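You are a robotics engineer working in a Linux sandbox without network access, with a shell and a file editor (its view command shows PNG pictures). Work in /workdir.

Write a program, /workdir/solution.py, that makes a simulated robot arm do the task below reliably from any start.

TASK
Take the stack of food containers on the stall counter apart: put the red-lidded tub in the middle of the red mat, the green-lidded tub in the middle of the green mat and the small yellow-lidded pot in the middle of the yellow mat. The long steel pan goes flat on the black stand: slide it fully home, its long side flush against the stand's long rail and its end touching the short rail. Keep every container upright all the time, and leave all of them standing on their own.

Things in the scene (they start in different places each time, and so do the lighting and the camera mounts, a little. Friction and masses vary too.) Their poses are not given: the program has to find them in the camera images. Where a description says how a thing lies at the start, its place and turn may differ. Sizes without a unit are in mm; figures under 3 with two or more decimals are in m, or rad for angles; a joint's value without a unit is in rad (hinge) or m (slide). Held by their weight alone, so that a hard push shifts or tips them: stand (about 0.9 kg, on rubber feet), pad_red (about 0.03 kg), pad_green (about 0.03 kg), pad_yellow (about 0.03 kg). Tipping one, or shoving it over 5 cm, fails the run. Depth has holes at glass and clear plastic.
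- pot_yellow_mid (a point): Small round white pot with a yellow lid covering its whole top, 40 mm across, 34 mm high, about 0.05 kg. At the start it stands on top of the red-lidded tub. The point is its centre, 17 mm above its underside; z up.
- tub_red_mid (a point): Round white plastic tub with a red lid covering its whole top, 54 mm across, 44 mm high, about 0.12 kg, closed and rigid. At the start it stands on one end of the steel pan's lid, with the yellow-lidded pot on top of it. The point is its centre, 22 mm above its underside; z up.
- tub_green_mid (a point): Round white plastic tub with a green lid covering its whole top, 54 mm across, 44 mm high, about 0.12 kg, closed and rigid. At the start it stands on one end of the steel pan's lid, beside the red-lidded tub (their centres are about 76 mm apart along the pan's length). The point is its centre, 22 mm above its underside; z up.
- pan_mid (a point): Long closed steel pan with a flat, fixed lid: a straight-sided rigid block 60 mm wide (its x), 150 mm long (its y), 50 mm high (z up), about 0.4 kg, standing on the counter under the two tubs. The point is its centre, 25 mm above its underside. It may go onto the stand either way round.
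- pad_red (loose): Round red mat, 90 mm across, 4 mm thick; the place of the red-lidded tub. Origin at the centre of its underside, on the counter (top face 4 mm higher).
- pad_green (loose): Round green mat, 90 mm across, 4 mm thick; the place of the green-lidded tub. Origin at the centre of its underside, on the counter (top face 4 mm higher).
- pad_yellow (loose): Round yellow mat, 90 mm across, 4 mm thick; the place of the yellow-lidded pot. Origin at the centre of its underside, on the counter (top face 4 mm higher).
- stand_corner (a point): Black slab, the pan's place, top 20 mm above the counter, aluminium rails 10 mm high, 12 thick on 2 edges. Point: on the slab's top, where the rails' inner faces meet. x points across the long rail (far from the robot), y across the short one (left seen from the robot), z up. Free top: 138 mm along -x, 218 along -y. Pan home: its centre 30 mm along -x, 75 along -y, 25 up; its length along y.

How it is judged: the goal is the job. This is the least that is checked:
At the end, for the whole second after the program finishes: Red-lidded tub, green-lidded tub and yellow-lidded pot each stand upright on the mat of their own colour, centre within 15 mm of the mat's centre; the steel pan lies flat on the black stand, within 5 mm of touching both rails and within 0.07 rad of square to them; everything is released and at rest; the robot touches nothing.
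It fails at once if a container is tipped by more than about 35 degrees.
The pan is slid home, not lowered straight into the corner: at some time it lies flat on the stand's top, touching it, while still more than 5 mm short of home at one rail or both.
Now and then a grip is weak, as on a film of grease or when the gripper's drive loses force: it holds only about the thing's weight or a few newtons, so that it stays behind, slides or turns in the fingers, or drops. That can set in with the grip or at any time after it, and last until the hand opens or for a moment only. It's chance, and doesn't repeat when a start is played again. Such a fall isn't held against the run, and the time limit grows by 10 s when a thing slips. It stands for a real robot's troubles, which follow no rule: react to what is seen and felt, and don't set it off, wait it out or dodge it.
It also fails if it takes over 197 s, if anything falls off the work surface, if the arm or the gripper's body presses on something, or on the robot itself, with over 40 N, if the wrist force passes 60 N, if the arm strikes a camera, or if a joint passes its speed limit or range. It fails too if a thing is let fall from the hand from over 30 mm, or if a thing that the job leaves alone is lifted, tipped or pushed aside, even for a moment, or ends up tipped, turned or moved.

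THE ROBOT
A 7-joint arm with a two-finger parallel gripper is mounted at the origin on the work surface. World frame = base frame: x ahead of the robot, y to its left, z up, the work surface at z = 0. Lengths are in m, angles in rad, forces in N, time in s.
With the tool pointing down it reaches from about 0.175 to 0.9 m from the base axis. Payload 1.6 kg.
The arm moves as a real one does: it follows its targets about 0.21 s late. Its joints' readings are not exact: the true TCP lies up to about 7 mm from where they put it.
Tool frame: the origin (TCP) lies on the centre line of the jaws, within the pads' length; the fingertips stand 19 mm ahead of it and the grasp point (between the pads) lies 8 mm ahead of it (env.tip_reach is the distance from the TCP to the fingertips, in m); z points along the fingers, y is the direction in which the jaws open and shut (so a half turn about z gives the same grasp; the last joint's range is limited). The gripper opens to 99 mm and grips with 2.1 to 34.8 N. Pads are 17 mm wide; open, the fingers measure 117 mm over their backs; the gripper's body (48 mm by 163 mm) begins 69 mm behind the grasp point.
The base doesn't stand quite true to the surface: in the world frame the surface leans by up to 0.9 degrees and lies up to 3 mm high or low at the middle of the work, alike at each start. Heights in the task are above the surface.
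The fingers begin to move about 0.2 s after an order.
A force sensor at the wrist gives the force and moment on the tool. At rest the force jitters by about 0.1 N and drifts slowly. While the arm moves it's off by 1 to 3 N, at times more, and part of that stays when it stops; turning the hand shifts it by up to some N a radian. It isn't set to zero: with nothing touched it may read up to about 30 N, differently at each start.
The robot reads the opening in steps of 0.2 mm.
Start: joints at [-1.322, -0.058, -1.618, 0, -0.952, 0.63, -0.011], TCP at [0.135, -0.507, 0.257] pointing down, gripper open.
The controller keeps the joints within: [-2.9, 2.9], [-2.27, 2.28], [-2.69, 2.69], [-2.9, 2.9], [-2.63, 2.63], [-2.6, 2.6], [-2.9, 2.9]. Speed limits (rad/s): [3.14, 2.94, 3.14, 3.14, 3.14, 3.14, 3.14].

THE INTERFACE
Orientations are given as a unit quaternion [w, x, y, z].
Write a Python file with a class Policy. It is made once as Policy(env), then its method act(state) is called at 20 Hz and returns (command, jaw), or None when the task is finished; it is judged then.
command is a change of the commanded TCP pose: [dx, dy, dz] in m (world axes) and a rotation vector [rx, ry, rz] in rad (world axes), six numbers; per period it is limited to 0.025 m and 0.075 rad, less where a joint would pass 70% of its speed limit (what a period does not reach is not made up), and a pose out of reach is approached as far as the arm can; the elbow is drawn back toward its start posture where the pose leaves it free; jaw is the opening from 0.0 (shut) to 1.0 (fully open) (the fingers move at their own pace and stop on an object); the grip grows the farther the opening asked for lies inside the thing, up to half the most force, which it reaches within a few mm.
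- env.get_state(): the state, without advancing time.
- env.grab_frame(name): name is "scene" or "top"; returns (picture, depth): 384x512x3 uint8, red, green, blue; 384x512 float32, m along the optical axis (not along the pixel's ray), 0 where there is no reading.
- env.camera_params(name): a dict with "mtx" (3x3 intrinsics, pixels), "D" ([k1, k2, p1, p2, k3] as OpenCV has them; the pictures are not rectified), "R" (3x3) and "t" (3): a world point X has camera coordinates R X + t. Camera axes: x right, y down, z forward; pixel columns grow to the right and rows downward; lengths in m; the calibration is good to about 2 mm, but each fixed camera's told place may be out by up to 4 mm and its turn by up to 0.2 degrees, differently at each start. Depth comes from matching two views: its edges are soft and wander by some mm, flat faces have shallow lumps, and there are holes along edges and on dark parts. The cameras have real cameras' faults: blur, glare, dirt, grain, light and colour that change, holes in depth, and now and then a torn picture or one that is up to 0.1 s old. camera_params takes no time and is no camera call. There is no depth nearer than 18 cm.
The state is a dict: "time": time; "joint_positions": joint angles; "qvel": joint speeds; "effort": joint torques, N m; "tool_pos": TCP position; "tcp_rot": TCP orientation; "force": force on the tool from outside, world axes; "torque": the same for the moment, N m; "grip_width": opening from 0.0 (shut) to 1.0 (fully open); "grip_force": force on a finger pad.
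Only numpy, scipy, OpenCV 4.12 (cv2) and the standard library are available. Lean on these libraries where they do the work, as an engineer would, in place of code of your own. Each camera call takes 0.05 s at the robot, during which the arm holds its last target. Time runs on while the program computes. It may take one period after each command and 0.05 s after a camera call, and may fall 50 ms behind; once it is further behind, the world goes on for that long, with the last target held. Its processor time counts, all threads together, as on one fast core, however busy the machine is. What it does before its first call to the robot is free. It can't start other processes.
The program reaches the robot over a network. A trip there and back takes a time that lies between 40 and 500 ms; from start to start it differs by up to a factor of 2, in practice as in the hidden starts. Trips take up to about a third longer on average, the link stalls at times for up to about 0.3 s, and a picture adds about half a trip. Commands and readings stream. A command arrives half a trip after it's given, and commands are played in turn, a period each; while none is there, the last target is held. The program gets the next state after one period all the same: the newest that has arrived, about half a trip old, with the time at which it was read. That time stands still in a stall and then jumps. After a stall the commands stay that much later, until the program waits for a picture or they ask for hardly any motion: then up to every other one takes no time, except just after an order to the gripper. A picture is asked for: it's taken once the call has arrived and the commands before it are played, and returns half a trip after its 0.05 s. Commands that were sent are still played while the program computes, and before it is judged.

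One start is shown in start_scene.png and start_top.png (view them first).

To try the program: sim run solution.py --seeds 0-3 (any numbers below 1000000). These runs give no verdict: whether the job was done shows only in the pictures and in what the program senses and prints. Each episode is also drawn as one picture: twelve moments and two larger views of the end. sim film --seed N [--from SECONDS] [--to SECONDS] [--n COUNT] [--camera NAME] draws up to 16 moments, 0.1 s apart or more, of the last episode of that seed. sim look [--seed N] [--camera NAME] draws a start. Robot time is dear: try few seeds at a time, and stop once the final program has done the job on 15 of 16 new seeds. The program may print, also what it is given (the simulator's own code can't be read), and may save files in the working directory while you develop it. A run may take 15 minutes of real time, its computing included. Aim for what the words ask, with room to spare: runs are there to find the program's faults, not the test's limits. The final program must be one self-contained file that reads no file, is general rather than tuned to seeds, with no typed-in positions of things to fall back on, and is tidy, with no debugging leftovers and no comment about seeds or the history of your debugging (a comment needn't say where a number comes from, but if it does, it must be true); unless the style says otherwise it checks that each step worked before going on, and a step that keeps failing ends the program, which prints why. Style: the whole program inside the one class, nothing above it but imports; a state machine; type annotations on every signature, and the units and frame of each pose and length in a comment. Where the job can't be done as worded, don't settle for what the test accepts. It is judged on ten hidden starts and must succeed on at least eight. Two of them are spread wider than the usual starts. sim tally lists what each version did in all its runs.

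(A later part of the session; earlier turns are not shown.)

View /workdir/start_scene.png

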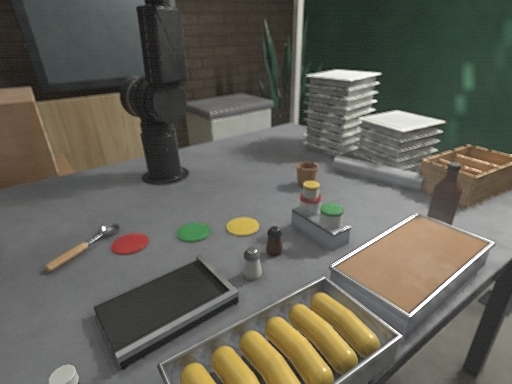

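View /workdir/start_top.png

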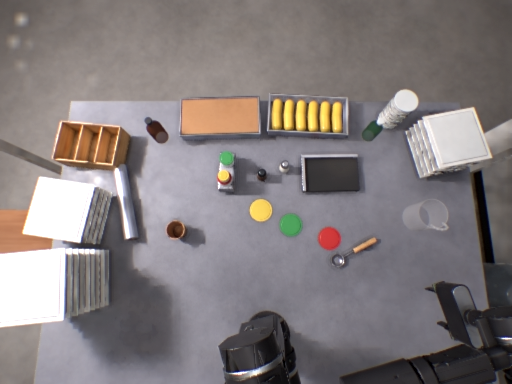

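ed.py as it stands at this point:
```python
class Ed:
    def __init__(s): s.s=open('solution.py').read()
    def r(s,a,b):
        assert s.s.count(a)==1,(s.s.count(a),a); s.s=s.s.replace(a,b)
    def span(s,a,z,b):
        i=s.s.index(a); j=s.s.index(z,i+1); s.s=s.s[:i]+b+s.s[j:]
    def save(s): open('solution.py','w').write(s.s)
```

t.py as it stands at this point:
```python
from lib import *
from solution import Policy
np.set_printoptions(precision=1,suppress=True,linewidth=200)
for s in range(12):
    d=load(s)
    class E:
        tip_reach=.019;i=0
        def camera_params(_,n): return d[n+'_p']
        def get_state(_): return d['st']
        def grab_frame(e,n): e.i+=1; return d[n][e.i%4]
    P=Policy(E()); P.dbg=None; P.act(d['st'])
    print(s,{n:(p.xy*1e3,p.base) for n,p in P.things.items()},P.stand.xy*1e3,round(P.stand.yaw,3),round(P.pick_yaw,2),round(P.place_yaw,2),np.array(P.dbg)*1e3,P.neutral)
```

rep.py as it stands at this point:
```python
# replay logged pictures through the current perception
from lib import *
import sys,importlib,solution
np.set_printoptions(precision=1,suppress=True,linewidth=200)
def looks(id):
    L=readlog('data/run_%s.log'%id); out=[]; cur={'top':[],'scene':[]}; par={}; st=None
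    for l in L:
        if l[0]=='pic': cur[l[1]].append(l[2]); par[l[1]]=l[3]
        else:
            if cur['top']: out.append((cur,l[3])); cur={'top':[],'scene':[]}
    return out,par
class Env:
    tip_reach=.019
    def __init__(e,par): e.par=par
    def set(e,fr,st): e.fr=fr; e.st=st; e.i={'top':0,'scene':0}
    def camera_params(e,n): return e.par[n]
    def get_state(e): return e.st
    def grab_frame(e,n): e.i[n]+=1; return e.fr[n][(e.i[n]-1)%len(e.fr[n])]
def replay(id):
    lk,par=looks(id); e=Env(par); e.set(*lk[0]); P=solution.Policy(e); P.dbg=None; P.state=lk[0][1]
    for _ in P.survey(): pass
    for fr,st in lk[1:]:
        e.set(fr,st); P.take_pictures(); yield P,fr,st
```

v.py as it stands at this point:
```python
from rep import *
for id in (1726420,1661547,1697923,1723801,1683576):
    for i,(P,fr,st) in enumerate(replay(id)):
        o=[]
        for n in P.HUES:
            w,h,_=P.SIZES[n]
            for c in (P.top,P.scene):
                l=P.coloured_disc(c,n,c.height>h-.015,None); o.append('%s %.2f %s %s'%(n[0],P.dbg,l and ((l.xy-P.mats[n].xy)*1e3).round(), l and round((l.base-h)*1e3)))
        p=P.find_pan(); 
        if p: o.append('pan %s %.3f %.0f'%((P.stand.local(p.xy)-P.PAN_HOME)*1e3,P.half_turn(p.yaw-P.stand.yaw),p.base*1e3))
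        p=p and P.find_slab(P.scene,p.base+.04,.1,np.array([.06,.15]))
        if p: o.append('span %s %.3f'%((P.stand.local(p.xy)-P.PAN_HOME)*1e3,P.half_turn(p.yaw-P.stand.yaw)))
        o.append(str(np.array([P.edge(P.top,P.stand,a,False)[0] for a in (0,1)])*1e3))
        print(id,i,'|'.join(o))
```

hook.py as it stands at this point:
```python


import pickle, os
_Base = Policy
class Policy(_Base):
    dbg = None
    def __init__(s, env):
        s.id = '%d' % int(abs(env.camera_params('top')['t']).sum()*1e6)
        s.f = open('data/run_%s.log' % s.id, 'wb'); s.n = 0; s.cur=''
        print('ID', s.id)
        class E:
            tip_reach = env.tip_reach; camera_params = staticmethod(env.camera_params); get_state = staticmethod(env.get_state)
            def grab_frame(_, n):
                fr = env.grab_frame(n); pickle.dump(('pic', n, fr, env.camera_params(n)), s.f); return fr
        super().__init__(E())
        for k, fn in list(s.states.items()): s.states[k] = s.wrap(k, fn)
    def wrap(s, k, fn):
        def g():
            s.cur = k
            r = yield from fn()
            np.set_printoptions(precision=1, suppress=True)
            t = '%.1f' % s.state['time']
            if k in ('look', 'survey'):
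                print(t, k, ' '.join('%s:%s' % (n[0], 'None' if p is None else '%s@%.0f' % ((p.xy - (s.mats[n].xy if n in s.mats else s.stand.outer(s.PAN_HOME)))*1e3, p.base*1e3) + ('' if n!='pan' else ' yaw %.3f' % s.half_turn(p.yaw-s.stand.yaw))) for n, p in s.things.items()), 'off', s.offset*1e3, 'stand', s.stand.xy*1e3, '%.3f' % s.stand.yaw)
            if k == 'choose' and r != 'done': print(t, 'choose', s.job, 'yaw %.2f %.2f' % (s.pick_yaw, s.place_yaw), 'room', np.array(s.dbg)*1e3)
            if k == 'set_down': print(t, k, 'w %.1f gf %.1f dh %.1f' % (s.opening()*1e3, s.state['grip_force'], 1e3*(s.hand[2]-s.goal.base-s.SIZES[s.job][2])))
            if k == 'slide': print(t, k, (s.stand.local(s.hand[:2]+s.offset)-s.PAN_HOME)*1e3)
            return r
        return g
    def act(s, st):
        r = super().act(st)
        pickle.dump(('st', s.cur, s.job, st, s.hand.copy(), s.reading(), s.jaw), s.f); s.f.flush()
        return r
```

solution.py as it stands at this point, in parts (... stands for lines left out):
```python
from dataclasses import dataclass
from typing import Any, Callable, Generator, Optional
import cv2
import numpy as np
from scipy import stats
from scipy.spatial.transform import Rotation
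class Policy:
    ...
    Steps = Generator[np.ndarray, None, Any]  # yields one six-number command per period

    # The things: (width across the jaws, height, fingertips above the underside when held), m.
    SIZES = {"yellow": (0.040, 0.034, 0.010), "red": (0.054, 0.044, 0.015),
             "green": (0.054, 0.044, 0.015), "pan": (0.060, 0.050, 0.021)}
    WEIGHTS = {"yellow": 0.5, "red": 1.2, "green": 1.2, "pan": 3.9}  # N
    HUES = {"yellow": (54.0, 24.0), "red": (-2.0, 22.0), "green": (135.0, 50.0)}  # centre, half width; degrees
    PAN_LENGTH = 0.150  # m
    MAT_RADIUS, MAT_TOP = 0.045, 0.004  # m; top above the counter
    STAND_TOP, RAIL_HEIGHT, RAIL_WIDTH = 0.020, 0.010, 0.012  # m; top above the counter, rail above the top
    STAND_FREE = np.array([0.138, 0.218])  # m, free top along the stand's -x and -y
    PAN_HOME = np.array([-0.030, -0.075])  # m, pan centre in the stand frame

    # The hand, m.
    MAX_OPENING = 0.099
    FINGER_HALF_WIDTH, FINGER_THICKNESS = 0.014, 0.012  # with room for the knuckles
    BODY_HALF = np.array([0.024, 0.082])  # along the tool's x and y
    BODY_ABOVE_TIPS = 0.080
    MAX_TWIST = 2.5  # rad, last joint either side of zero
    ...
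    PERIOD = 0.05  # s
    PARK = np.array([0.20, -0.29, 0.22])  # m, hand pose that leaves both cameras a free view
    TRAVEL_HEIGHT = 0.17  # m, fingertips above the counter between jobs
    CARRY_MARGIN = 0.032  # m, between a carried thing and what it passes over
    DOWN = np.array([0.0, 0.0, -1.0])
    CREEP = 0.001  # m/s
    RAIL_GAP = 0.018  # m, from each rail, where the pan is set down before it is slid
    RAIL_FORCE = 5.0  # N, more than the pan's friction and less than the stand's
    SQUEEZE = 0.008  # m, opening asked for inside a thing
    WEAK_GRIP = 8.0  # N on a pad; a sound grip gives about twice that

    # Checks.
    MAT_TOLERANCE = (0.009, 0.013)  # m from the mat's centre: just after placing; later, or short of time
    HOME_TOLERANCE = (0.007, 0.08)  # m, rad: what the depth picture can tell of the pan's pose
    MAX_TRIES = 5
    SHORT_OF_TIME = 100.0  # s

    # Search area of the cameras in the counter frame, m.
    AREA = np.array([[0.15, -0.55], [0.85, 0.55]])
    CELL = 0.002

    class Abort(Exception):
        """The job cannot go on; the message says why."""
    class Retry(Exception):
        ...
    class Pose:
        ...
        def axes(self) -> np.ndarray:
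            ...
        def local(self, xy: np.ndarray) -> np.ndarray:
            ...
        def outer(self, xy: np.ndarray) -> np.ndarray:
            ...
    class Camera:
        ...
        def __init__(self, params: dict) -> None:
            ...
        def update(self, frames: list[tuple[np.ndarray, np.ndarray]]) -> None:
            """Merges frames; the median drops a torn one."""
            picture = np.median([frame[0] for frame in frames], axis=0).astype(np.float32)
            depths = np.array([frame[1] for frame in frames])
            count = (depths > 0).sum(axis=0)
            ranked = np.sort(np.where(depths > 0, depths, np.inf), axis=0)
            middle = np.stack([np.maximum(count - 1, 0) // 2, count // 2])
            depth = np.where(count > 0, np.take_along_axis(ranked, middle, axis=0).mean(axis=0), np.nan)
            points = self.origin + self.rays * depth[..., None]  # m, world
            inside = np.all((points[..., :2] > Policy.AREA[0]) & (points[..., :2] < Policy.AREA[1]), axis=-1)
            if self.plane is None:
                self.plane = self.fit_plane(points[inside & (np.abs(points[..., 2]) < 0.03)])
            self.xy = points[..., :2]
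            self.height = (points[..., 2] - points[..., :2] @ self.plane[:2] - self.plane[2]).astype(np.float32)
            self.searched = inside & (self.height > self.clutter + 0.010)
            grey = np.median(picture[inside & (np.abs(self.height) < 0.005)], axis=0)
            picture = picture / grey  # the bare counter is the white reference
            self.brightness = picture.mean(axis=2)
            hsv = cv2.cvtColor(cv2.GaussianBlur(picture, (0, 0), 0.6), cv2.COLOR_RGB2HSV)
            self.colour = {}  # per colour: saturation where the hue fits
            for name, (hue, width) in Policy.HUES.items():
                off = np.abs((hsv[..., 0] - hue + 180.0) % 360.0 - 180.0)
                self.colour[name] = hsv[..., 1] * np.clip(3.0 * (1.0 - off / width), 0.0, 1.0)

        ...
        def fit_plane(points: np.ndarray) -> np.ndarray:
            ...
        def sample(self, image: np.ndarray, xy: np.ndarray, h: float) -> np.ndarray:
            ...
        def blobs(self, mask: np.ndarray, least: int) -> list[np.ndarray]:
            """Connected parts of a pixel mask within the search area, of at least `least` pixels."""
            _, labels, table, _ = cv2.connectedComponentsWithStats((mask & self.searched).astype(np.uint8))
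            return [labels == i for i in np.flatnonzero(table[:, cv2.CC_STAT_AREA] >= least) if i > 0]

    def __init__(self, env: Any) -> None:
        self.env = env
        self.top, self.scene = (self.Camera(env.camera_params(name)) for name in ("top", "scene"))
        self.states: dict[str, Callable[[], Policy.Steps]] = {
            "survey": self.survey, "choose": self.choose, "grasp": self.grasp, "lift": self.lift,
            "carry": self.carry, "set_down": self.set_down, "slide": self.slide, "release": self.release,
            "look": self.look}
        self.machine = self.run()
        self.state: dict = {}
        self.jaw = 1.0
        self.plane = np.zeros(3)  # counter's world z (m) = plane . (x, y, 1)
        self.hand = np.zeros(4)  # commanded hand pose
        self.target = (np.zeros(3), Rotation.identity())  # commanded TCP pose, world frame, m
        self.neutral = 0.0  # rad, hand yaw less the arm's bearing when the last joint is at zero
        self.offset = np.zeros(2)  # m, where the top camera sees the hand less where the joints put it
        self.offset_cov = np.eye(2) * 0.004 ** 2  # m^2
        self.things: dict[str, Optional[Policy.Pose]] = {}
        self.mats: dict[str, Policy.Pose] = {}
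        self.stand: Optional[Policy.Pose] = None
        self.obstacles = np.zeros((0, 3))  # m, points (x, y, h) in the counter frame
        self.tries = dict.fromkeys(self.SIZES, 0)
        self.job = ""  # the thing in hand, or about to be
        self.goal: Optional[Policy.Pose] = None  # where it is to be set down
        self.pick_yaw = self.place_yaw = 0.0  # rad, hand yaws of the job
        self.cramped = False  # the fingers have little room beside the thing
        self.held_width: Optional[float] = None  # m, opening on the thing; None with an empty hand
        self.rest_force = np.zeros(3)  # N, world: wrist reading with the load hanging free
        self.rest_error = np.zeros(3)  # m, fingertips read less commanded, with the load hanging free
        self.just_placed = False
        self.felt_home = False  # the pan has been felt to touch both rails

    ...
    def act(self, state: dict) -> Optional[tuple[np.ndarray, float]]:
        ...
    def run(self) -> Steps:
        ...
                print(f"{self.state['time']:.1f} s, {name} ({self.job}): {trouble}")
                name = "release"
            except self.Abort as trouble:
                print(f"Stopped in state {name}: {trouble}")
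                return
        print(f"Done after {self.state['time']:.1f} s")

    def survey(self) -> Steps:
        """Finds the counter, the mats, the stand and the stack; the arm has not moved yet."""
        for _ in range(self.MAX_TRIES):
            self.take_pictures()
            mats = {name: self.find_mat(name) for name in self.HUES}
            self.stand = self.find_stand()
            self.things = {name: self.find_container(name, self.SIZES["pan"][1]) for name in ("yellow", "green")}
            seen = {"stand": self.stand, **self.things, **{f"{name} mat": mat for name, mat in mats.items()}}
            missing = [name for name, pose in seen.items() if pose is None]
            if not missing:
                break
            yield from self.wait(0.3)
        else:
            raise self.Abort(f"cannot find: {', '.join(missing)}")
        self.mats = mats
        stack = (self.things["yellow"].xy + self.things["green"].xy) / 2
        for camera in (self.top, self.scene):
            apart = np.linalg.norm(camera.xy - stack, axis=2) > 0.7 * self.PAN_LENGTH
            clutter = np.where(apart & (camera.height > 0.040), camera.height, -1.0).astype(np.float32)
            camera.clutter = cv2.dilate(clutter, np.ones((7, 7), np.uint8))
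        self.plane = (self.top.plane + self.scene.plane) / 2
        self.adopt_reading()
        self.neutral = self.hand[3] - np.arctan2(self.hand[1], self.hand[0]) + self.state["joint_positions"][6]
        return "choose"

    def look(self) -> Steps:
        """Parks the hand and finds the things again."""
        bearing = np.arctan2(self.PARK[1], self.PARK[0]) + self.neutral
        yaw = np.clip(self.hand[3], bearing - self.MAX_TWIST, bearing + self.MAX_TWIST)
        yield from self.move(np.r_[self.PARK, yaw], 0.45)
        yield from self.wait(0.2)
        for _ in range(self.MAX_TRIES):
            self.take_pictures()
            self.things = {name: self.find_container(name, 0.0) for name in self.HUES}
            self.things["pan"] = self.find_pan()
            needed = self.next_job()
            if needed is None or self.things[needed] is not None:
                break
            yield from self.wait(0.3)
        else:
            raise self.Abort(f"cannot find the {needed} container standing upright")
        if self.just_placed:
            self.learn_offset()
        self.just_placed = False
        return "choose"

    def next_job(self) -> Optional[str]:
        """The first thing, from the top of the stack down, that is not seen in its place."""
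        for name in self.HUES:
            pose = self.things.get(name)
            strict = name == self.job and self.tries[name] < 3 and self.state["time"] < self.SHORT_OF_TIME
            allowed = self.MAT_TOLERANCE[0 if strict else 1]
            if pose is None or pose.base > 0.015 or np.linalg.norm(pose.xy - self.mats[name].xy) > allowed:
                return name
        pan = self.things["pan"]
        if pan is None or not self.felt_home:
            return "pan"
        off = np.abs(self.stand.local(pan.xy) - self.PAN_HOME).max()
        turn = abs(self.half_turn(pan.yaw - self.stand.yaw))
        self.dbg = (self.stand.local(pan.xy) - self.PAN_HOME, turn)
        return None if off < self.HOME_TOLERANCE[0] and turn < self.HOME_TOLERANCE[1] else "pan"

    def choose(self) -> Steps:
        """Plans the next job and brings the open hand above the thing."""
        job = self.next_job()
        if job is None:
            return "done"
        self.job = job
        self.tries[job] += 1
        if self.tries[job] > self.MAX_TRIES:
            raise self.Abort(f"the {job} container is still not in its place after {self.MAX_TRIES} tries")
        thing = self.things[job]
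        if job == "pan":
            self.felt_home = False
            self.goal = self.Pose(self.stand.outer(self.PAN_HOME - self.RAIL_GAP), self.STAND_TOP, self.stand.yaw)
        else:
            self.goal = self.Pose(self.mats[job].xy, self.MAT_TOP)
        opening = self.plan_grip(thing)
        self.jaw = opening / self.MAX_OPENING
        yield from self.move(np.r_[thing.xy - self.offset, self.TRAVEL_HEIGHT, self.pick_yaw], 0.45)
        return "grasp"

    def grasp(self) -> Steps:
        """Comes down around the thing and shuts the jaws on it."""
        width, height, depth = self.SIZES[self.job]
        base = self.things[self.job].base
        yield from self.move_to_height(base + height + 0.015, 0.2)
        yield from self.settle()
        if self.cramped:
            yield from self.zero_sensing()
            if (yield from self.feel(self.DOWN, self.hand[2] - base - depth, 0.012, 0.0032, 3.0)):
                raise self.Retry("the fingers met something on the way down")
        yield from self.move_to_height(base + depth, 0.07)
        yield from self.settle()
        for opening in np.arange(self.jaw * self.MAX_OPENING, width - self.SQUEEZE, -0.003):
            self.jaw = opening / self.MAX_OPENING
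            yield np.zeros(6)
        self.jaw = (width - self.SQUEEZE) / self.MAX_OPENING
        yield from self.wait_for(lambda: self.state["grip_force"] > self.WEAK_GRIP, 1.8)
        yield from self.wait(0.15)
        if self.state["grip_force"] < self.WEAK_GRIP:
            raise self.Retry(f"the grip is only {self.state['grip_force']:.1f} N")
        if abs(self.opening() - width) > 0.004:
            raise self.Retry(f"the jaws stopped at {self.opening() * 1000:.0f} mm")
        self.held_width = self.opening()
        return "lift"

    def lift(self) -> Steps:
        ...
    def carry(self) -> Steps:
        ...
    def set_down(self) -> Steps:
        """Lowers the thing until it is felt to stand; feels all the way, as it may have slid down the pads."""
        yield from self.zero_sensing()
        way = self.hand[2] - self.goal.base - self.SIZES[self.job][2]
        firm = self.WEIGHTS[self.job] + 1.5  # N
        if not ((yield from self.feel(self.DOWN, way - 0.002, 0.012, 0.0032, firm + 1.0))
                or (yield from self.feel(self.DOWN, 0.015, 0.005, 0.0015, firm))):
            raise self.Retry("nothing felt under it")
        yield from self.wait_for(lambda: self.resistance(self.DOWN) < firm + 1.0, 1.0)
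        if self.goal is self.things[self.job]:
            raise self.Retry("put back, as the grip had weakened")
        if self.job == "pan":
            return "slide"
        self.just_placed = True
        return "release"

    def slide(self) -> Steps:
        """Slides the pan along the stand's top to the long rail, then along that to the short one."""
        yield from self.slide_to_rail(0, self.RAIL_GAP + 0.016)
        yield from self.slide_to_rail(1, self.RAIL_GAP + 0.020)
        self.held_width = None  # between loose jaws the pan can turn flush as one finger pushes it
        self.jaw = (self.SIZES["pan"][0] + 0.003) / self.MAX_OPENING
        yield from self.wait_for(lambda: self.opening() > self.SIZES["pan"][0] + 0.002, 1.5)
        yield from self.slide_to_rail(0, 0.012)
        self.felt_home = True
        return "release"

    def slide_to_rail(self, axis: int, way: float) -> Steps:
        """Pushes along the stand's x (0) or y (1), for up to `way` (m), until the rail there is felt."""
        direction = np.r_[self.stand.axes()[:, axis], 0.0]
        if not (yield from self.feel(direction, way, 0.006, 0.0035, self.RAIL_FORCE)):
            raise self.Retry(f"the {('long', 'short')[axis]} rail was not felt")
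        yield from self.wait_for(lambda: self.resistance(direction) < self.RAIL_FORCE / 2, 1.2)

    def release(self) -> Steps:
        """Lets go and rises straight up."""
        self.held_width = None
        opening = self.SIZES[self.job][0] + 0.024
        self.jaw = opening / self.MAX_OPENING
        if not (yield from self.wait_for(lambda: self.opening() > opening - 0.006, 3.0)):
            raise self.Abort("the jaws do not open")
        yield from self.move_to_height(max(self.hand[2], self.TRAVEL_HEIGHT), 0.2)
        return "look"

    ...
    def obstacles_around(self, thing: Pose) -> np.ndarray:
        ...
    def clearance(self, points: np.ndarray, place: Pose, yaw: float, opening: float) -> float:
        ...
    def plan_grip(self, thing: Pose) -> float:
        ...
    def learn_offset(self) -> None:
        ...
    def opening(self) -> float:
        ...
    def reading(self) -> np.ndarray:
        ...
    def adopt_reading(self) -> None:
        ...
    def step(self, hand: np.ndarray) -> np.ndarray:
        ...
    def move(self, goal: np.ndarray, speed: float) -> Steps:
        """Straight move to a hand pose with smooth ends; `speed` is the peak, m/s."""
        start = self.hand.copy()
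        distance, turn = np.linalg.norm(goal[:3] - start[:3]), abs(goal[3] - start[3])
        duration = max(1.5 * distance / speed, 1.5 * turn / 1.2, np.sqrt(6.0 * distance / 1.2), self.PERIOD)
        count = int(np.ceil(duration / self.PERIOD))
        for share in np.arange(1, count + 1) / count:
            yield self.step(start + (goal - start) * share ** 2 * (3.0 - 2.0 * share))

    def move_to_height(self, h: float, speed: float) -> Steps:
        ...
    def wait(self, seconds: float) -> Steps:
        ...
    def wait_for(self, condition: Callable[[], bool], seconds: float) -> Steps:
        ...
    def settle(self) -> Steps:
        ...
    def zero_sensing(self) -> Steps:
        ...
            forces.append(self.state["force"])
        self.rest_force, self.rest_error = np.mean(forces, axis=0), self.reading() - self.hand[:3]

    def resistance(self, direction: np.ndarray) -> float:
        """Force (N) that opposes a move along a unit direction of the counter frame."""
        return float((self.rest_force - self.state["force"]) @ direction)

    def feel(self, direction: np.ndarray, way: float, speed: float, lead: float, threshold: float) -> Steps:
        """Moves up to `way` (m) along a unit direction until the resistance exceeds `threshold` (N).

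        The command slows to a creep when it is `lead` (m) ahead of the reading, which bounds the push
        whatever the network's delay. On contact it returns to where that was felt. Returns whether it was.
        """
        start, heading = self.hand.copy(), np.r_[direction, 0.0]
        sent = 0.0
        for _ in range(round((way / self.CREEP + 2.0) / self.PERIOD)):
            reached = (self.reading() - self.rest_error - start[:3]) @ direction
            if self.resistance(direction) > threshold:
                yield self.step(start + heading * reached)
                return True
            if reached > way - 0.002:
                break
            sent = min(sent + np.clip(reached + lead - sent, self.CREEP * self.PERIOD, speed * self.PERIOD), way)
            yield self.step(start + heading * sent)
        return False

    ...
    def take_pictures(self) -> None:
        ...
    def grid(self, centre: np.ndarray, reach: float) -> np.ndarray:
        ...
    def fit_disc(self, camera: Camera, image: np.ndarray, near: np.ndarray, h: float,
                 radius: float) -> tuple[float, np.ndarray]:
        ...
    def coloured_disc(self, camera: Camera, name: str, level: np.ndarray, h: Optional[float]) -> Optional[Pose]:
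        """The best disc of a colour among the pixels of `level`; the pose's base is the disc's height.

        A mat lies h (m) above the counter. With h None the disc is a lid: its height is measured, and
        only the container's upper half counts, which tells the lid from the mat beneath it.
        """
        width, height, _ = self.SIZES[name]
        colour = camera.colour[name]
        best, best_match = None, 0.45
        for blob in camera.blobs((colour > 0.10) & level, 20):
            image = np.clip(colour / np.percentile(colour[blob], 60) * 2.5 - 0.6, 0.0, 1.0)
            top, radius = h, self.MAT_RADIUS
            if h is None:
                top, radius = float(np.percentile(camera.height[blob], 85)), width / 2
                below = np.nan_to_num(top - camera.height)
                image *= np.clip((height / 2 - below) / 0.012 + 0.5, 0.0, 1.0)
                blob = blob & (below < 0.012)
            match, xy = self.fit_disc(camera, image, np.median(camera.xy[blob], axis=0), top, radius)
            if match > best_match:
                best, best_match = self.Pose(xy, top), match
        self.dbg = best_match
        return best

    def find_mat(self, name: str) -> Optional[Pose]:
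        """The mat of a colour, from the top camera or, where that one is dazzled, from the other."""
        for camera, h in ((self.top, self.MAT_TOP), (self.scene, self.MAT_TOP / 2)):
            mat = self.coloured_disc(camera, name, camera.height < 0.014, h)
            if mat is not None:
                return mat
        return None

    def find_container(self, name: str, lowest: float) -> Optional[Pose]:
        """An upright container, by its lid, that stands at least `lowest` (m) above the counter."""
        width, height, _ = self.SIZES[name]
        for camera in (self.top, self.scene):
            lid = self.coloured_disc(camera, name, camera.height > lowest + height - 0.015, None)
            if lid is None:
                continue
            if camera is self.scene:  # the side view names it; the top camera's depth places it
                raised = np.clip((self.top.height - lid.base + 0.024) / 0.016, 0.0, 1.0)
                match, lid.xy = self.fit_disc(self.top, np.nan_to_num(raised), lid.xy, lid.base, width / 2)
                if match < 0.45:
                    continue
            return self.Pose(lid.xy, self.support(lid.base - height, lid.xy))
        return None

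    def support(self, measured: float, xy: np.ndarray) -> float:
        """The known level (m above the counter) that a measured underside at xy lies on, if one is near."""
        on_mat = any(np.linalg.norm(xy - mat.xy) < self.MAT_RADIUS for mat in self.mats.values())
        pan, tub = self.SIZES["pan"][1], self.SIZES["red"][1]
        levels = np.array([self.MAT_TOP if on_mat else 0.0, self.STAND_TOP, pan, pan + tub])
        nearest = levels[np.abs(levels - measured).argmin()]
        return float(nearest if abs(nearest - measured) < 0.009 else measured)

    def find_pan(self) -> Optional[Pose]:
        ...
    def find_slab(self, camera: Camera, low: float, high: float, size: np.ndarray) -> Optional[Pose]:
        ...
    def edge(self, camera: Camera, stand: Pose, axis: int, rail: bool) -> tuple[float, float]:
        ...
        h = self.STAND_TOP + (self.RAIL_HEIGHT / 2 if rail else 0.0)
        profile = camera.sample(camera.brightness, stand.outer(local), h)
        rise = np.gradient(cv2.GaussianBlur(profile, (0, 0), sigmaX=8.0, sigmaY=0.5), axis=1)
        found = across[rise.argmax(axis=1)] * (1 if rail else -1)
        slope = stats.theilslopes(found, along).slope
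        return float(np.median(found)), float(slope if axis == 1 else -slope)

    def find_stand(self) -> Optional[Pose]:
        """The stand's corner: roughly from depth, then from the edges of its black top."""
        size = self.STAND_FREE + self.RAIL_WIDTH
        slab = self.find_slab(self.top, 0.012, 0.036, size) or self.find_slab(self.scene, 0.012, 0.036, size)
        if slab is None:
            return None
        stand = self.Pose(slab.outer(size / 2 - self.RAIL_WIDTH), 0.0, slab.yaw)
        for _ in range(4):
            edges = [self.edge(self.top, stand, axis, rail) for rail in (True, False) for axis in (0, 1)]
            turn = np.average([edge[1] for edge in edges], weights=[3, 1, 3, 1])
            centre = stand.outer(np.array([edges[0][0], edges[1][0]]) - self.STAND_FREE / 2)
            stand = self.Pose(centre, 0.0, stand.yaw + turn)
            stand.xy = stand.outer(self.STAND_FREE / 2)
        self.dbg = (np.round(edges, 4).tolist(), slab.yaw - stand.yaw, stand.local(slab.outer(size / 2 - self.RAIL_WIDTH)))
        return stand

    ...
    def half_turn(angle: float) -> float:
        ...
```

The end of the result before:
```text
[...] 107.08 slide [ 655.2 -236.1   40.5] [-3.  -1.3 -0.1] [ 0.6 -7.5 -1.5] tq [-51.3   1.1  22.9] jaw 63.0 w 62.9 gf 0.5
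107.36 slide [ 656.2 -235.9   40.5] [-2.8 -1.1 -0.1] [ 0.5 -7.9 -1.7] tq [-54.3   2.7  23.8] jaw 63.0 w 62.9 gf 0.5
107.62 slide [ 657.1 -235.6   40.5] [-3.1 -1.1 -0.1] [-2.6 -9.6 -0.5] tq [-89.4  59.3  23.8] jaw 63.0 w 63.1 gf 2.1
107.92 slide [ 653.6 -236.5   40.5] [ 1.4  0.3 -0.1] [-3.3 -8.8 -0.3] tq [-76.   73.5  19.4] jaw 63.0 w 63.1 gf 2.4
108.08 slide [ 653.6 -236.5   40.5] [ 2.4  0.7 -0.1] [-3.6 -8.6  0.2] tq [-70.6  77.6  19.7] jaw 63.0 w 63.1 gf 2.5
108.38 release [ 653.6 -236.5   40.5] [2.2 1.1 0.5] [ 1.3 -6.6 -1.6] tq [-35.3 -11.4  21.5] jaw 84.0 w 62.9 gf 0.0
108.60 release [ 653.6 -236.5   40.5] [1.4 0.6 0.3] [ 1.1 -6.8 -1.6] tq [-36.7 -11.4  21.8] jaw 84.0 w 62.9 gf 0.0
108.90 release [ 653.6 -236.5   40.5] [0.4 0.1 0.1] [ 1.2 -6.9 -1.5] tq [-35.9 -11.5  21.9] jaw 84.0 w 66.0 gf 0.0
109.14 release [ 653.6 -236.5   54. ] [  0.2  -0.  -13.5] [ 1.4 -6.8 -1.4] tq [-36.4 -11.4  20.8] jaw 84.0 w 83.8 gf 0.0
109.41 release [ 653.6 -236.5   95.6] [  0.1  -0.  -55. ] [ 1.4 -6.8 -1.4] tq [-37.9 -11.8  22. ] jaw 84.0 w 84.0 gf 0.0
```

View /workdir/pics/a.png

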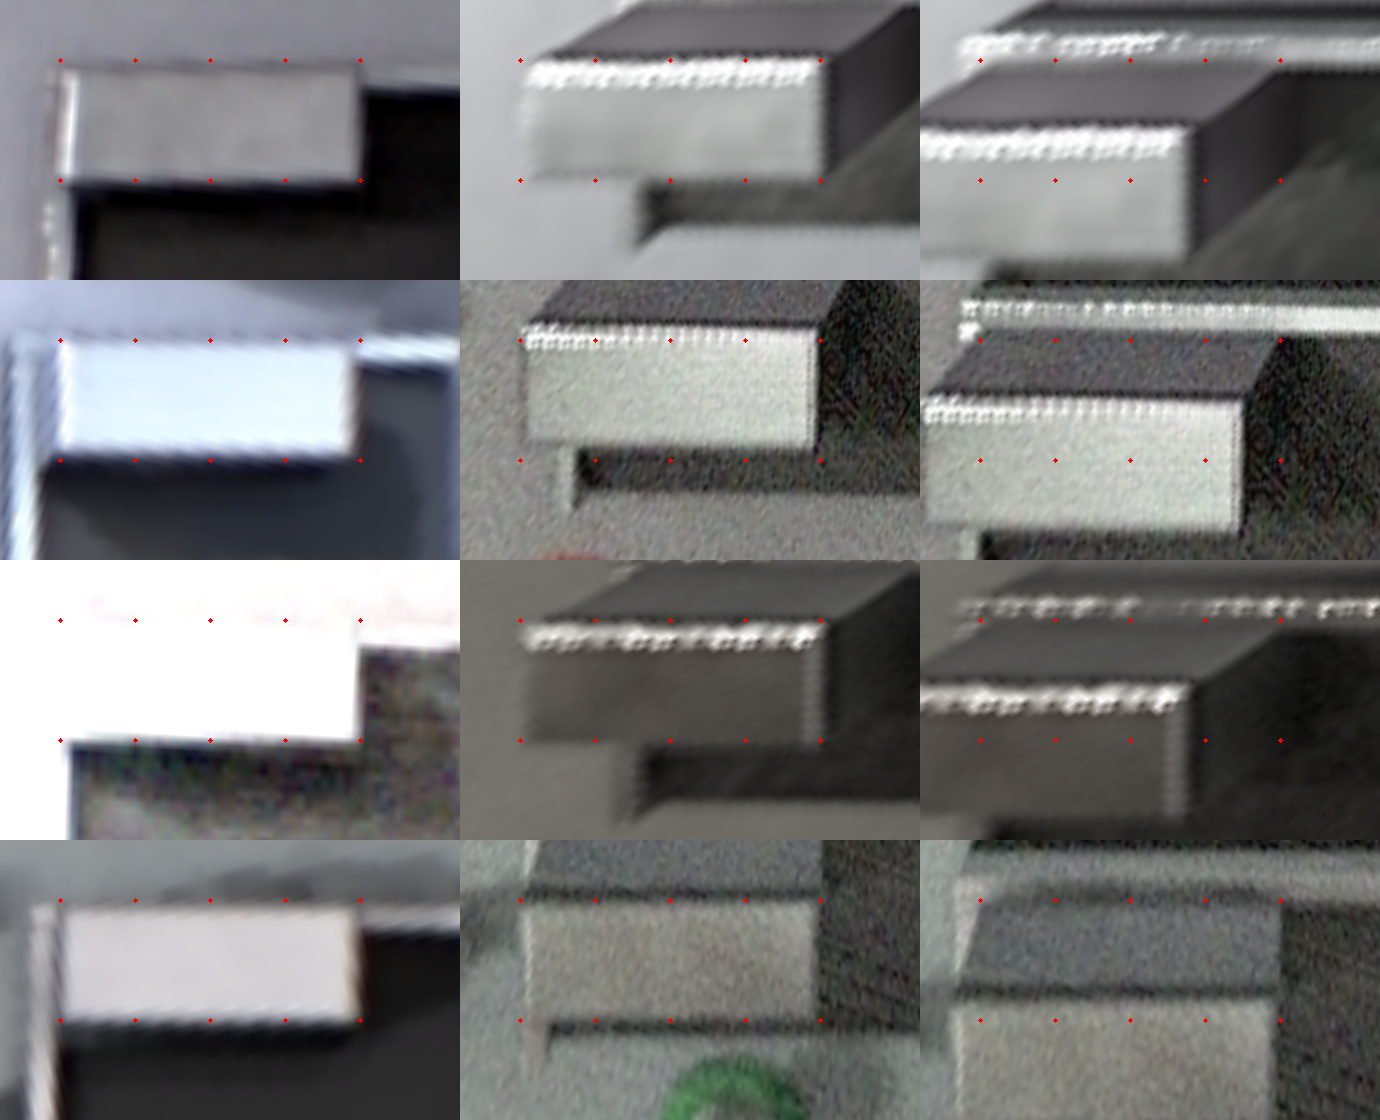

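```bash
cd /workdir; python3 - <<'E'
from ed import Ed
e=Ed()
e.span("    def survey(","    def look(",'''    def survey(self) -> Steps:
        """Finds the counter, the mats, the stand and the stack; the arm has not moved yet."""
        pan_top = self.SIZES["pan"][1]
        tub_top = pan_top + self.SIZES["red"][1]
        for _ in range(self.MAX_TRIES):
            self.take_pictures()
            mats = {name: self.find_mat(name) for name in self.HUES}
            self.stand = self.find_stand()
            green, yellow = self.find_container("green", pan_top, pan_top), None
            if green is not None:
                self.mark_clutter(green.xy, 0.130)
                yellow = self.find_container("yellow", tub_top, tub_top)
            seen = {"stand": self.stand, "stack": yellow, **{f"{name} mat": mat for name, mat in mats.items()}}
            missing = [name for name, pose in seen.items() if pose is None]
            if not missing:
                break
            self.mark_clutter(np.zeros(2), np.inf)
            yield from self.wait(0.3)
        else:
            raise self.Abort(f"cannot find: {', '.join(missing)}")
        self.mats, self.things = mats, {"yellow": yellow, "green": green}
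        self.mark_clutter((yellow.xy + green.xy) / 2, 0.7 * self.PAN_LENGTH)
        self.plane = (self.top.plane + self.scene.plane) / 2
        self.adopt_reading()
        self.neutral = self.hand[3] - np.arctan2(self.hand[1], self.hand[0]) + self.state["joint_positions"][6]
        return "choose"

''')
e.r("self.find_container(name, 0.0) for","self.find_container(name, 0.0, self.STACK_TOP) for")
e.r("""        pan_top = self.SIZES["pan"][1]
        tub_top = pan_top + self.SIZES["red"][1]
""","")
e.s=e.s.replace("pan_top","self.PAN_TOP").replace("tub_top","self.TUB_TOP").replace("self.STACK_TOP","self.TUB_TOP")
e.r("    PAN_LENGTH = 0.150  # m\n","    PAN_LENGTH = 0.150  # m\n    PAN_TOP, TUB_TOP = 0.050, 0.094  # m above the counter, in the stack\n")
e.r("""        pan, tub = self.SIZES["pan"][1], self.SIZES["red"][1]
""","")
e.r("self.STAND_TOP, pan, pan + tub])","self.STAND_TOP, self.PAN_TOP, self.TUB_TOP])")
e.r("            self.searched = inside & (self.height > self.clutter + 0.010)\n","            self.inside = inside\n")
e.r("            _, labels, table, _ = cv2.connectedComponentsWithStats((mask & self.searched).astype(np.uint8))","            mask = mask & self.inside & (self.height > self.clutter + 0.010)\n            _, labels, table, _ = cv2.connectedComponentsWithStats(mask.astype(np.uint8))")
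e.r('"""Connected parts of a pixel mask within the search area, of at least `least` pixels."""','"""Connected parts of a pixel mask, of at least `least` pixels, in the search area and not clutter."""')
e.r("    def grid(",'''    def mark_clutter(self, centre: np.ndarray, radius: float) -> None:
        """From now on, searches skip whatever now stands farther than `radius` from `centre` (m, counter frame)."""
        for camera in (self.top, self.scene):
            clutter = (np.linalg.norm(camera.xy - centre, axis=2) > radius) & (camera.height > 0.012)
            heights = np.where(clutter, camera.height, -1.0).astype(np.float32)
            camera.clutter = cv2.dilate(heights, np.ones((7, 7), np.uint8))

    def grid(''')
e.r("name: str, lowest: float)","name: str, lowest: float, highest: float)")
e.r("that stands at least `lowest` (m) above the counter.","with its underside between two heights above the counter (m).")
e.r("            lid = self.coloured_disc(camera, name, camera.height > lowest + height - 0.015, None)","            level = (camera.height > lowest + height - 0.015) & (camera.height < highest + height + 0.015)\n            lid = self.coloured_disc(camera, name, level, None)")
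e.r("(height / 2 - below)","(height / 2 - np.abs(below))")
# edges
e.span("    def edge(","    def find_stand(",'''    def edge(self, stand: Pose, axis: int, at: float, length: float, h: float, brighter: int) -> tuple[float, float]:
        """A straight edge in the top picture: (m it lies along the axis from where expected, rad it is turned).

        It is expected at `at` (m) on the stand's x (0) or y (1) axis, h above the counter, and runs for `length`
        from the other rail. `brighter` is +1 if the picture brightens along the axis there, else -1.
        """
        along = np.linspace(-length + 0.012, -0.012, 30)
        across = np.arange(-0.012, 0.0121, 0.0002)
        local = np.zeros((len(along), len(across), 2))
        local[..., axis], local[..., 1 - axis] = at + across, along[:, None]
        profile = self.top.sample(self.top.brightness, stand.outer(local), h)
        rise = brighter * np.gradient(cv2.GaussianBlur(profile, (0, 0), sigmaX=8.0, sigmaY=0.5), axis=1)
        found = across[rise.argmax(axis=1)]
        slope = stats.theilslopes(found, along).slope
        return float(np.median(found)), float(slope if axis == 1 else -slope)

    def pan_gaps(self) -> tuple[np.ndarray, float]:
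        """From its lid's edges against the black top: the pan's gaps to both rails (m) and its turn (rad)."""
        width, height, _ = self.SIZES["pan"]
        side, turn = self.edge(self.stand, 0, -width, self.PAN_LENGTH, self.STAND_TOP + height, 1)
        end, _ = self.edge(self.stand, 1, -self.PAN_LENGTH, width, self.STAND_TOP + height, 1)
        return -np.array([side, end]), turn

''')
e.r("""            edges = [self.edge(self.top, stand, axis, rail) for rail in (True, False) for axis in (0, 1)]
            turn = np.average([edge[1] for edge in edges], weights=[3, 1, 3, 1])
            centre = stand.outer(np.array([edges[0][0], edges[1][0]]) - self.STAND_FREE / 2)
""","""            rails = [self.edge(stand, axis, 0.0, free[1 - axis], rail_h, 1) for axis in (0, 1)]
            rims = [self.edge(stand, axis, -free[axis], free[1 - axis], self.STAND_TOP, -1) for axis in (0, 1)]
            turn = np.average([edge[1] for edge in rails + rims], weights=[3, 1, 3, 1])
            centre = stand.outer(np.array([rails[0][0], rails[1][0]]) - free / 2)
""")
e.r("stand.outer(self.STAND_FREE / 2)","stand.outer(free / 2)")
e.r("        size = self.STAND_FREE + self.RAIL_WIDTH\n","        free, rail_h = self.STAND_FREE, self.STAND_TOP + self.RAIL_HEIGHT / 2\n        size = free + self.RAIL_WIDTH\n")
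e.span("        self.dbg = (np.round(edges","        return stand","")
e.span("    def next_job(","    def choose(",'''    def next_job(self) -> Optional[str]:
        """The first thing, from the top of the stack down, that is not seen in its place."""
        return next((name for name in self.SIZES if not self.in_place(name)), None)

    def in_place(self, name: str) -> bool:
        """Whether a thing is seen in its place. One just placed is held to finer limits while there is time."""
        pose = self.things.get(name)
        if pose is None:
            return False
        fine = name == self.job and self.tries[name] < 3 and self.state["time"] < self.LAST_TOUCH_UP[name == "pan"]
        if name != "pan":
            off = np.linalg.norm(pose.xy - self.mats[name].xy)
            return pose.base < 0.015 and off < (self.MAT_FINE if fine else self.MAT_COARSE)
        if not self.felt_home or np.abs(self.stand.local(pose.xy) - self.PAN_HOME).max() > self.HOME_COARSE:
            return False
        gaps, turn = self.pan_gaps()
        return not fine or (gaps.max() < self.HOME_GAP and abs(turn) < self.HOME_TURN)

''')
e.span("    MAT_TOLERANCE","    MAX_TRIES",'''    MAT_FINE, MAT_COARSE = 0.009, 0.013  # m, container's centre from the mat's
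    HOME_GAP, HOME_TURN = 0.0035, 0.04  # m, rad: the pan at the rails, by the colour picture
    HOME_COARSE = 0.010  # m, the pan's centre from home, by depth
''')
e.r("    SHORT_OF_TIME = 100.0  # s\n","    LAST_TOUCH_UP = (90.0, 150.0)  # s, latest start of a fine correction: of a container, of the pan\n")
e.r("""        duration = max(1.5 * distance / speed, 1.5 * turn / 1.2, np.sqrt(6.0 * distance / 1.2), self.PERIOD)
""","""        path = np.linspace(start, goal, 21)
        swing = np.diff(np.arctan2(path[:, 1], path[:, 0]))  # rad, of the first joint
        turn = 20 * np.abs([swing, np.diff(path[:, 3]) - swing]).max()  # rad, at the steepest rate; also the last joint
        duration = max(1.5 * distance / speed, 1.5 * turn / self.TURN_SPEED,
                       np.sqrt(6.0 * distance / self.ACCELERATION), self.PERIOD)
""")
e.r("        distance, turn = np.linalg.norm(goal[:3] - start[:3]), abs(goal[3] - start[3])\n","        distance = np.linalg.norm(goal[:3] - start[:3])\n")
e.r("max(1.5 * distance / speed, 1.5 * turn / self.TURN_SPEED,\n","max(1.5 * distance / speed, 1.5 * max(turn, abs(goal[3] - start[3])) / self.TURN_SPEED,\n")
e.r("    DOWN =","    TURN_SPEED, ACCELERATION = 1.4, 1.2  # rad/s, m/s^2\n    DOWN =")
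# load regulation
e.r("lead: float, threshold: float) -> Steps:","lead: float, threshold: float,\n             load: Optional[float] = None) -> Steps:")
e.r("On contact it returns to where that was felt. Returns whether it was.\n","On contact it returns to just before where that was felt. With a\n        `load` (N), the height is trimmed to press down with about that much. Returns whether contact was felt.\n")
e.r("start + heading * reached)","start + heading * (reached - 0.0004))")
e.r("            sent = min(sent +","            if load is not None:\n                start[2] += self.LOAD_GAIN * np.clip(self.resistance(self.DOWN) - load, -3.0, 10.0)\n            sent = min(sent +")
e.r("    SQUEEZE =","    LOAD_GAIN = 4e-6  # m per N and period\n    SQUEEZE =")
e.r("""        if not (yield from self.feel(direction, way, 0.006, 0.0035, self.RAIL_FORCE)):""","""        load = self.WEIGHTS["pan"] if self.holding else None
        if not (yield from self.feel(direction, way, 0.006, 0.0035, self.RAIL_FORCE, load)):""")
e.r("        yield from self.wait_for(lambda: self.resistance(self.DOWN) < firm + 1.0, 1.0)\n","        yield from self.wait(0.3)\n")
e.r("        self.held_width: Optional[float] = None  # m, opening on the thing; None with an empty hand\n","        self.holding = False\n")
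e.r("self.held_width = self.opening()","self.holding = True")
e.s=e.s.replace("self.held_width = None","self.holding = False")
e.r("""        if self.held_width is not None and self.opening() < self.jaw * self.MAX_OPENING + 0.001 \\
                and self.state["grip_force"] < 0.5:""","""        if self.holding and self.opening() < self.jaw * self.MAX_OPENING + 0.002 and self.state["grip_force"] < 0.5:""")
e.save()
E
sed -i "s/            if k == 'choose' and r/            if k == 'look' and s.felt_home: print('   gaps', s.pan_gaps()[0]*1e3, '%.3f' % s.pan_gaps()[1])\n&/" hook.py
python3 t.py | cut -c 1-150
cat > v.py <<'E'
from rep import *
for id in (1726420,1661547,1697923,1723801,1683576,1718922,1691435):
    for i,(P,fr,st) in enumerate(replay(id)):
        o=[]
        for n in P.HUES:
            l=P.find_container(n,0,.094); o.append('%s %.2f %s %s'%(n[0],P.dbg,l and ((l.xy-P.mats[n].xy)*1e3).round(), l and round((l.base)*1e3)))
        p=P.find_pan(); 
        if p: o.append('pan %s %.3f %.0f'%((P.stand.local(p.xy)-P.PAN_HOME)*1e3,P.half_turn(p.yaw-P.stand.yaw),p.base*1e3))
        g=P.pan_gaps(); o.append('%s %.3f'%(g[0]*1e3,g[1]))
        if i<5: print(id,i,'|'.join(o))
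E
python3 v.py
```

```text
0 {'yellow': (array([617. , 175.8]), 0.094), 'green': (array([658.3, 110.1]), 0.05)} [ 640.4 -125.2] -0.235 3.32 3.32 [1000.    30.7   80. ] 3.1302242
1 {'yellow': (array([ 611.7, -164. ]), 0.094), 'green': (array([ 599.7, -241.2]), 0.05)} [588.8 413.2] 0.147 2.09 2.09 [  35.3 1000.    80. ] 3.130230
2 {'yellow': (array([ 592.1, -199.5]), 0.094), 'green': (array([ 603.5, -124.3]), 0.05)} [671.7 296.1] -0.043 2.79 2.79 [1000.    69.3   80. ] 3.13022
3 {'yellow': (array([ 694. , -164.1]), 0.094), 'green': (array([ 637.7, -214.3]), 0.05)} [659.1 237.2] 0.118 2.97 2.97 [38.1 32.5 80. ] 3.130225481954
4 {'yellow': (array([651. , 176.4]), 0.094), 'green': (array([575.3, 187.6]), 0.05)} [ 622.  -144.7] 0.139 3.32 3.32 [56.4 44.7 80. ] 3.13022004183717
5 {'yellow': (array([574.9, 192.7]), 0.094), 'green': (array([568.8, 265.9]), 0.05)} [ 668.4 -157.2] 0.245 2.62 2.62 [30.4 33.5 80. ] 3.13023581432609
6 {'yellow': (array([678.6, 167.9]), 0.094), 'green': (array([649. , 240.1]), 0.05)} [ 610.8 -168. ] 0.243 2.09 2.09 [69.9 36.4 80. ] 3.13022813797391
7 {'yellow': (array([ 504.1, -295.6]), 0.094), 'green': (array([ 546.2, -237.8]), 0.05)} [692.4 198.8] -0.023 2.09 2.09 [32.7 91.1 80. ] 3.13023834534
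8 {'yellow': (array([629. , 317.7]), 0.094), 'green': (array([666. , 253.4]), 0.05)} [ 607.4 -162.9] -0.151 2.79 2.79 [32.7 54.3 80. ] 3.1302206985036
9 {'yellow': (array([ 598.5, -111. ]), 0.094), 'green': (array([533.2, -73.5]), 0.05)} [651.3 229.8] 0.169 2.97 2.97 [1000.    37.6   80. ] 3.13021259
10 {'yellow': (array([ 609.2, -263.8]), 0.094), 'green': (array([ 584.2, -337.7]), 0.05)} [623.1 289.3] 0.127 1.92 1.92 [30.8 48.6 80. ] 3.13022060712
11 {'yellow': (array([487.3, 309.4]), 0.094), 'green': (array([570.8, 309.6]), 0.05)} [ 556.3 -213.4] -0.109 3.32 3.32 [1000.    72.9   80. ] 3.130242
1726420 0 y 0.83 [6. 4.] 4|r 0.83 [  92. -133.] 50|g 0.85 [ 229. -458.] 50|pan [ -39.8 -545.7] -0.148 35|[-1.7  4.5] 0.026
1726420 1 y 0.78 [7. 2.] 4|r 0.86 [-1.  0.] 4|g 0.84 [ 229. -459.] 50|pan [ -41.1 -544.1] -0.199 0|[-2.6  3.2] 0.036
1726420 2 y 0.77 [6. 3.] 4|r 0.81 [-2.  0.] 4|g 0.84 [-0.  5.] 4|pan [ -41.3 -540.7] -0.217 0|[0.3 1.8] 0.046
1726420 3 y 0.80 [7. 2.] 4|r 0.85 [-1.  1.] 4|g 0.85 [-0.  5.] 4|pan [ 2.1 -0.4] -0.006 20|[-1.4  0.2] -0.004
1726420 4 y 0.75 [7. 2.] 4|r 0.81 [-1.  1.] 4|g 0.84 [0. 5.] 4|pan [  6.9 -14.5] 0.002 20|[-5.1 10.2] 0.051
1661547 0 y 0.76 [5. 7.] 4|r 0.84 [ 225. -450.] 50|g 0.83 [ 146. -125.] 50|pan [ -18.8 -385.2] -0.102 35|[-2.   0.1] -0.015
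1661547 1 y 0.76 [1. 3.] 4|r 0.85 [ 225. -448.] 50|g 0.85 [ 148. -126.] 50|pan [ -19.  -386.4] -0.094 36|[-2.1 -4.9] 0.017
1661547 2 y 0.75 [-1.  3.] 4|r 0.84 [ 0. -0.] 4|g 0.80 [ 148. -125.] 50|pan [ -21.5 -386. ] -0.135 0|[-2.6 -4.8] 0.023
1661547 3 y 0.78 [-1.  3.] 4|r 0.84 [ 0. -0.] 4|g 0.86 [-0. -3.] 4|pan [ -23.  -387.7] -0.102 0|[-3.9  1.9] 0.007
1661547 4 y 0.76 [1. 2.] 4|r 0.84 [-0. -1.] 4|g 0.84 [-1. -3.] 4|pan [ 0.6 -1.7] 0.014 20|[ 0.7 -0.2] -0.014
1697923 0 y 0.82 [0. 3.] 4|r 0.86 [333.  72.] 50|g 0.83 [ 184. -178.] 50|pan [  -7.3 -356.6] -1.019 33|[0.7 4.4] -0.081
1697923 1 y 0.84 [2. 3.] 4|r 0.85 [ 2. -4.] 4|g 0.82 [ 183. -179.] 50|pan [ -12.3 -355.4] -0.895 10|[ 2.3 -1.4] 0.048
1697923 2 y 0.83 [-1.  2.] 4|r 0.84 [ 3. -5.] 4|g 0.82 [2. 0.] 4|pan [ -11.2 -352.3] -0.990 0|[-0.2 -0.8] 0.012
1697923 3 y 0.82 [1. 2.] 4|r 0.86 [ 2. -4.] 4|g 0.80 [ 4. -1.] 4|pan [-1.4  1.1] 0.012 20|[0.8 0.2] -0.005
1723801 0 y 0.81 [0. 4.] 4|r 0.83 [233. 238.] 50|g 0.86 [ 52. 176.] 50|pan [ 63.8 402.3] 1.288 36|[1.6 4.3] -0.054
1723801 1 y 0.80 [0. 4.] 4|r 0.86 [5. 1.] 4|g 0.81 [ 52. 177.] 50|pan [ 68.3 400.5] 1.291 0|[0.8 0.4] 0.032
1723801 2 y 0.81 [0. 4.] 4|r 0.86 [4. 2.] 4|g 0.79 [1. 1.] 4|pan [ 69.4 399.2] 1.320 0|[0.4 8.1] -0.062
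1723801 3 y 0.83 [-1.  4.] 4|r 0.86 [3. 3.] 4|g 0.85 [2. 2.] 4|pan [0.5 2. ] 0.046 20|[-1.5 -3.7] -0.000
1723801 4 y 0.84 [1. 4.] 4|r 0.87 [4. 2.] 4|g 0.82 [2. 0.] 4|pan [ 34.  -66.3] -0.485 30|[11.  -4.1] -0.080
1683576 0 y 0.80 [2. 4.] 4|r 0.79 [226.  -9.] 50|g 0.82 [259. 278.] 50|pan [-29.3 337.2] 0.759 33|[ 0.1 -1.8] 0.033
1683576 1 y 0.81 [0. 3.] 4|r 0.81 [3. 0.] 4|g 0.80 [259. 278.] 50|pan [-28.6 335.6] 0.837 0|[-3.7 -0.9] 0.052
1683576 2 y 0.80 [-1.  3.] 4|r 0.83 [ 2. -1.] 4|g 0.84 [5. 0.] 4|pan [-30.9 335.7] 0.811 0|[-2.9 -0.8] 0.086
1683576 3 y 0.83 [-1.  2.] 4|r 0.81 [2. 0.] 4|g 0.85 [5. 1.] 4|pan [-0.2 -4.4] 0.013 20|[ 0.4 -2. ] -0.000
1718922 0 y 0.81 [0. 1.] 4|r 0.84 [144. 378.] 50|g 0.80 [127. 291.] 50|pan [ 36.2 475.7] -0.250 35|[-1.   2.3] 0.019
1718922 1 y 0.82 [-0.  1.] 4|r 0.79 [ 3. -5.] 4|g 0.82 [128. 290.] 50|pan [ 35.6 474.9] -0.201 0|[0.5 5.2] -0.012
1718922 2 y 0.81 [-2.  2.] 4|r 0.83 [ 3. -2.] 4|g 0.83 [2. 1.] 4|pan [ 33.  471.4] -0.114 0|[-1.7 -2.4] 0.062
1718922 3 y 0.81 [-2.  0.] 4|r 0.85 [ 3. -3.] 4|g 0.85 [2. 1.] 4|pan [3.9 2.2] -0.064 20|[-3.4 -3.4] -0.015
1691435 0 y 0.83 [4. 5.] 4|r 0.86 [ 167. -111.] 50|g 0.79 [ 84. 133.] 50|pan [-103.4 -228. ] 0.898 39|[2.4 0.8] -0.061
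1691435 1 y 0.83 [4. 4.] 4|r 0.87 [4. 4.] 4|g 0.79 [ 85. 132.] 50|pan [-103.4 -226.2] 0.909 0|[-4.4 -6. ] -0.054
1691435 2 y 0.84 [3. 4.] 4|r 0.86 [3. 4.] 4|g 0.85 [2. 3.] 4|pan [-101.9 -226.8] 0.917 0|[-2.4  2. ] 0.025
1691435 3 y 0.83 [4. 4.] 4|r 0.87 [3. 5.] 4|g 0.83 [1. 2.] 4|pan [0.6 0.4] 0.041 20|[ 0.6 -1.4] 0.006
```

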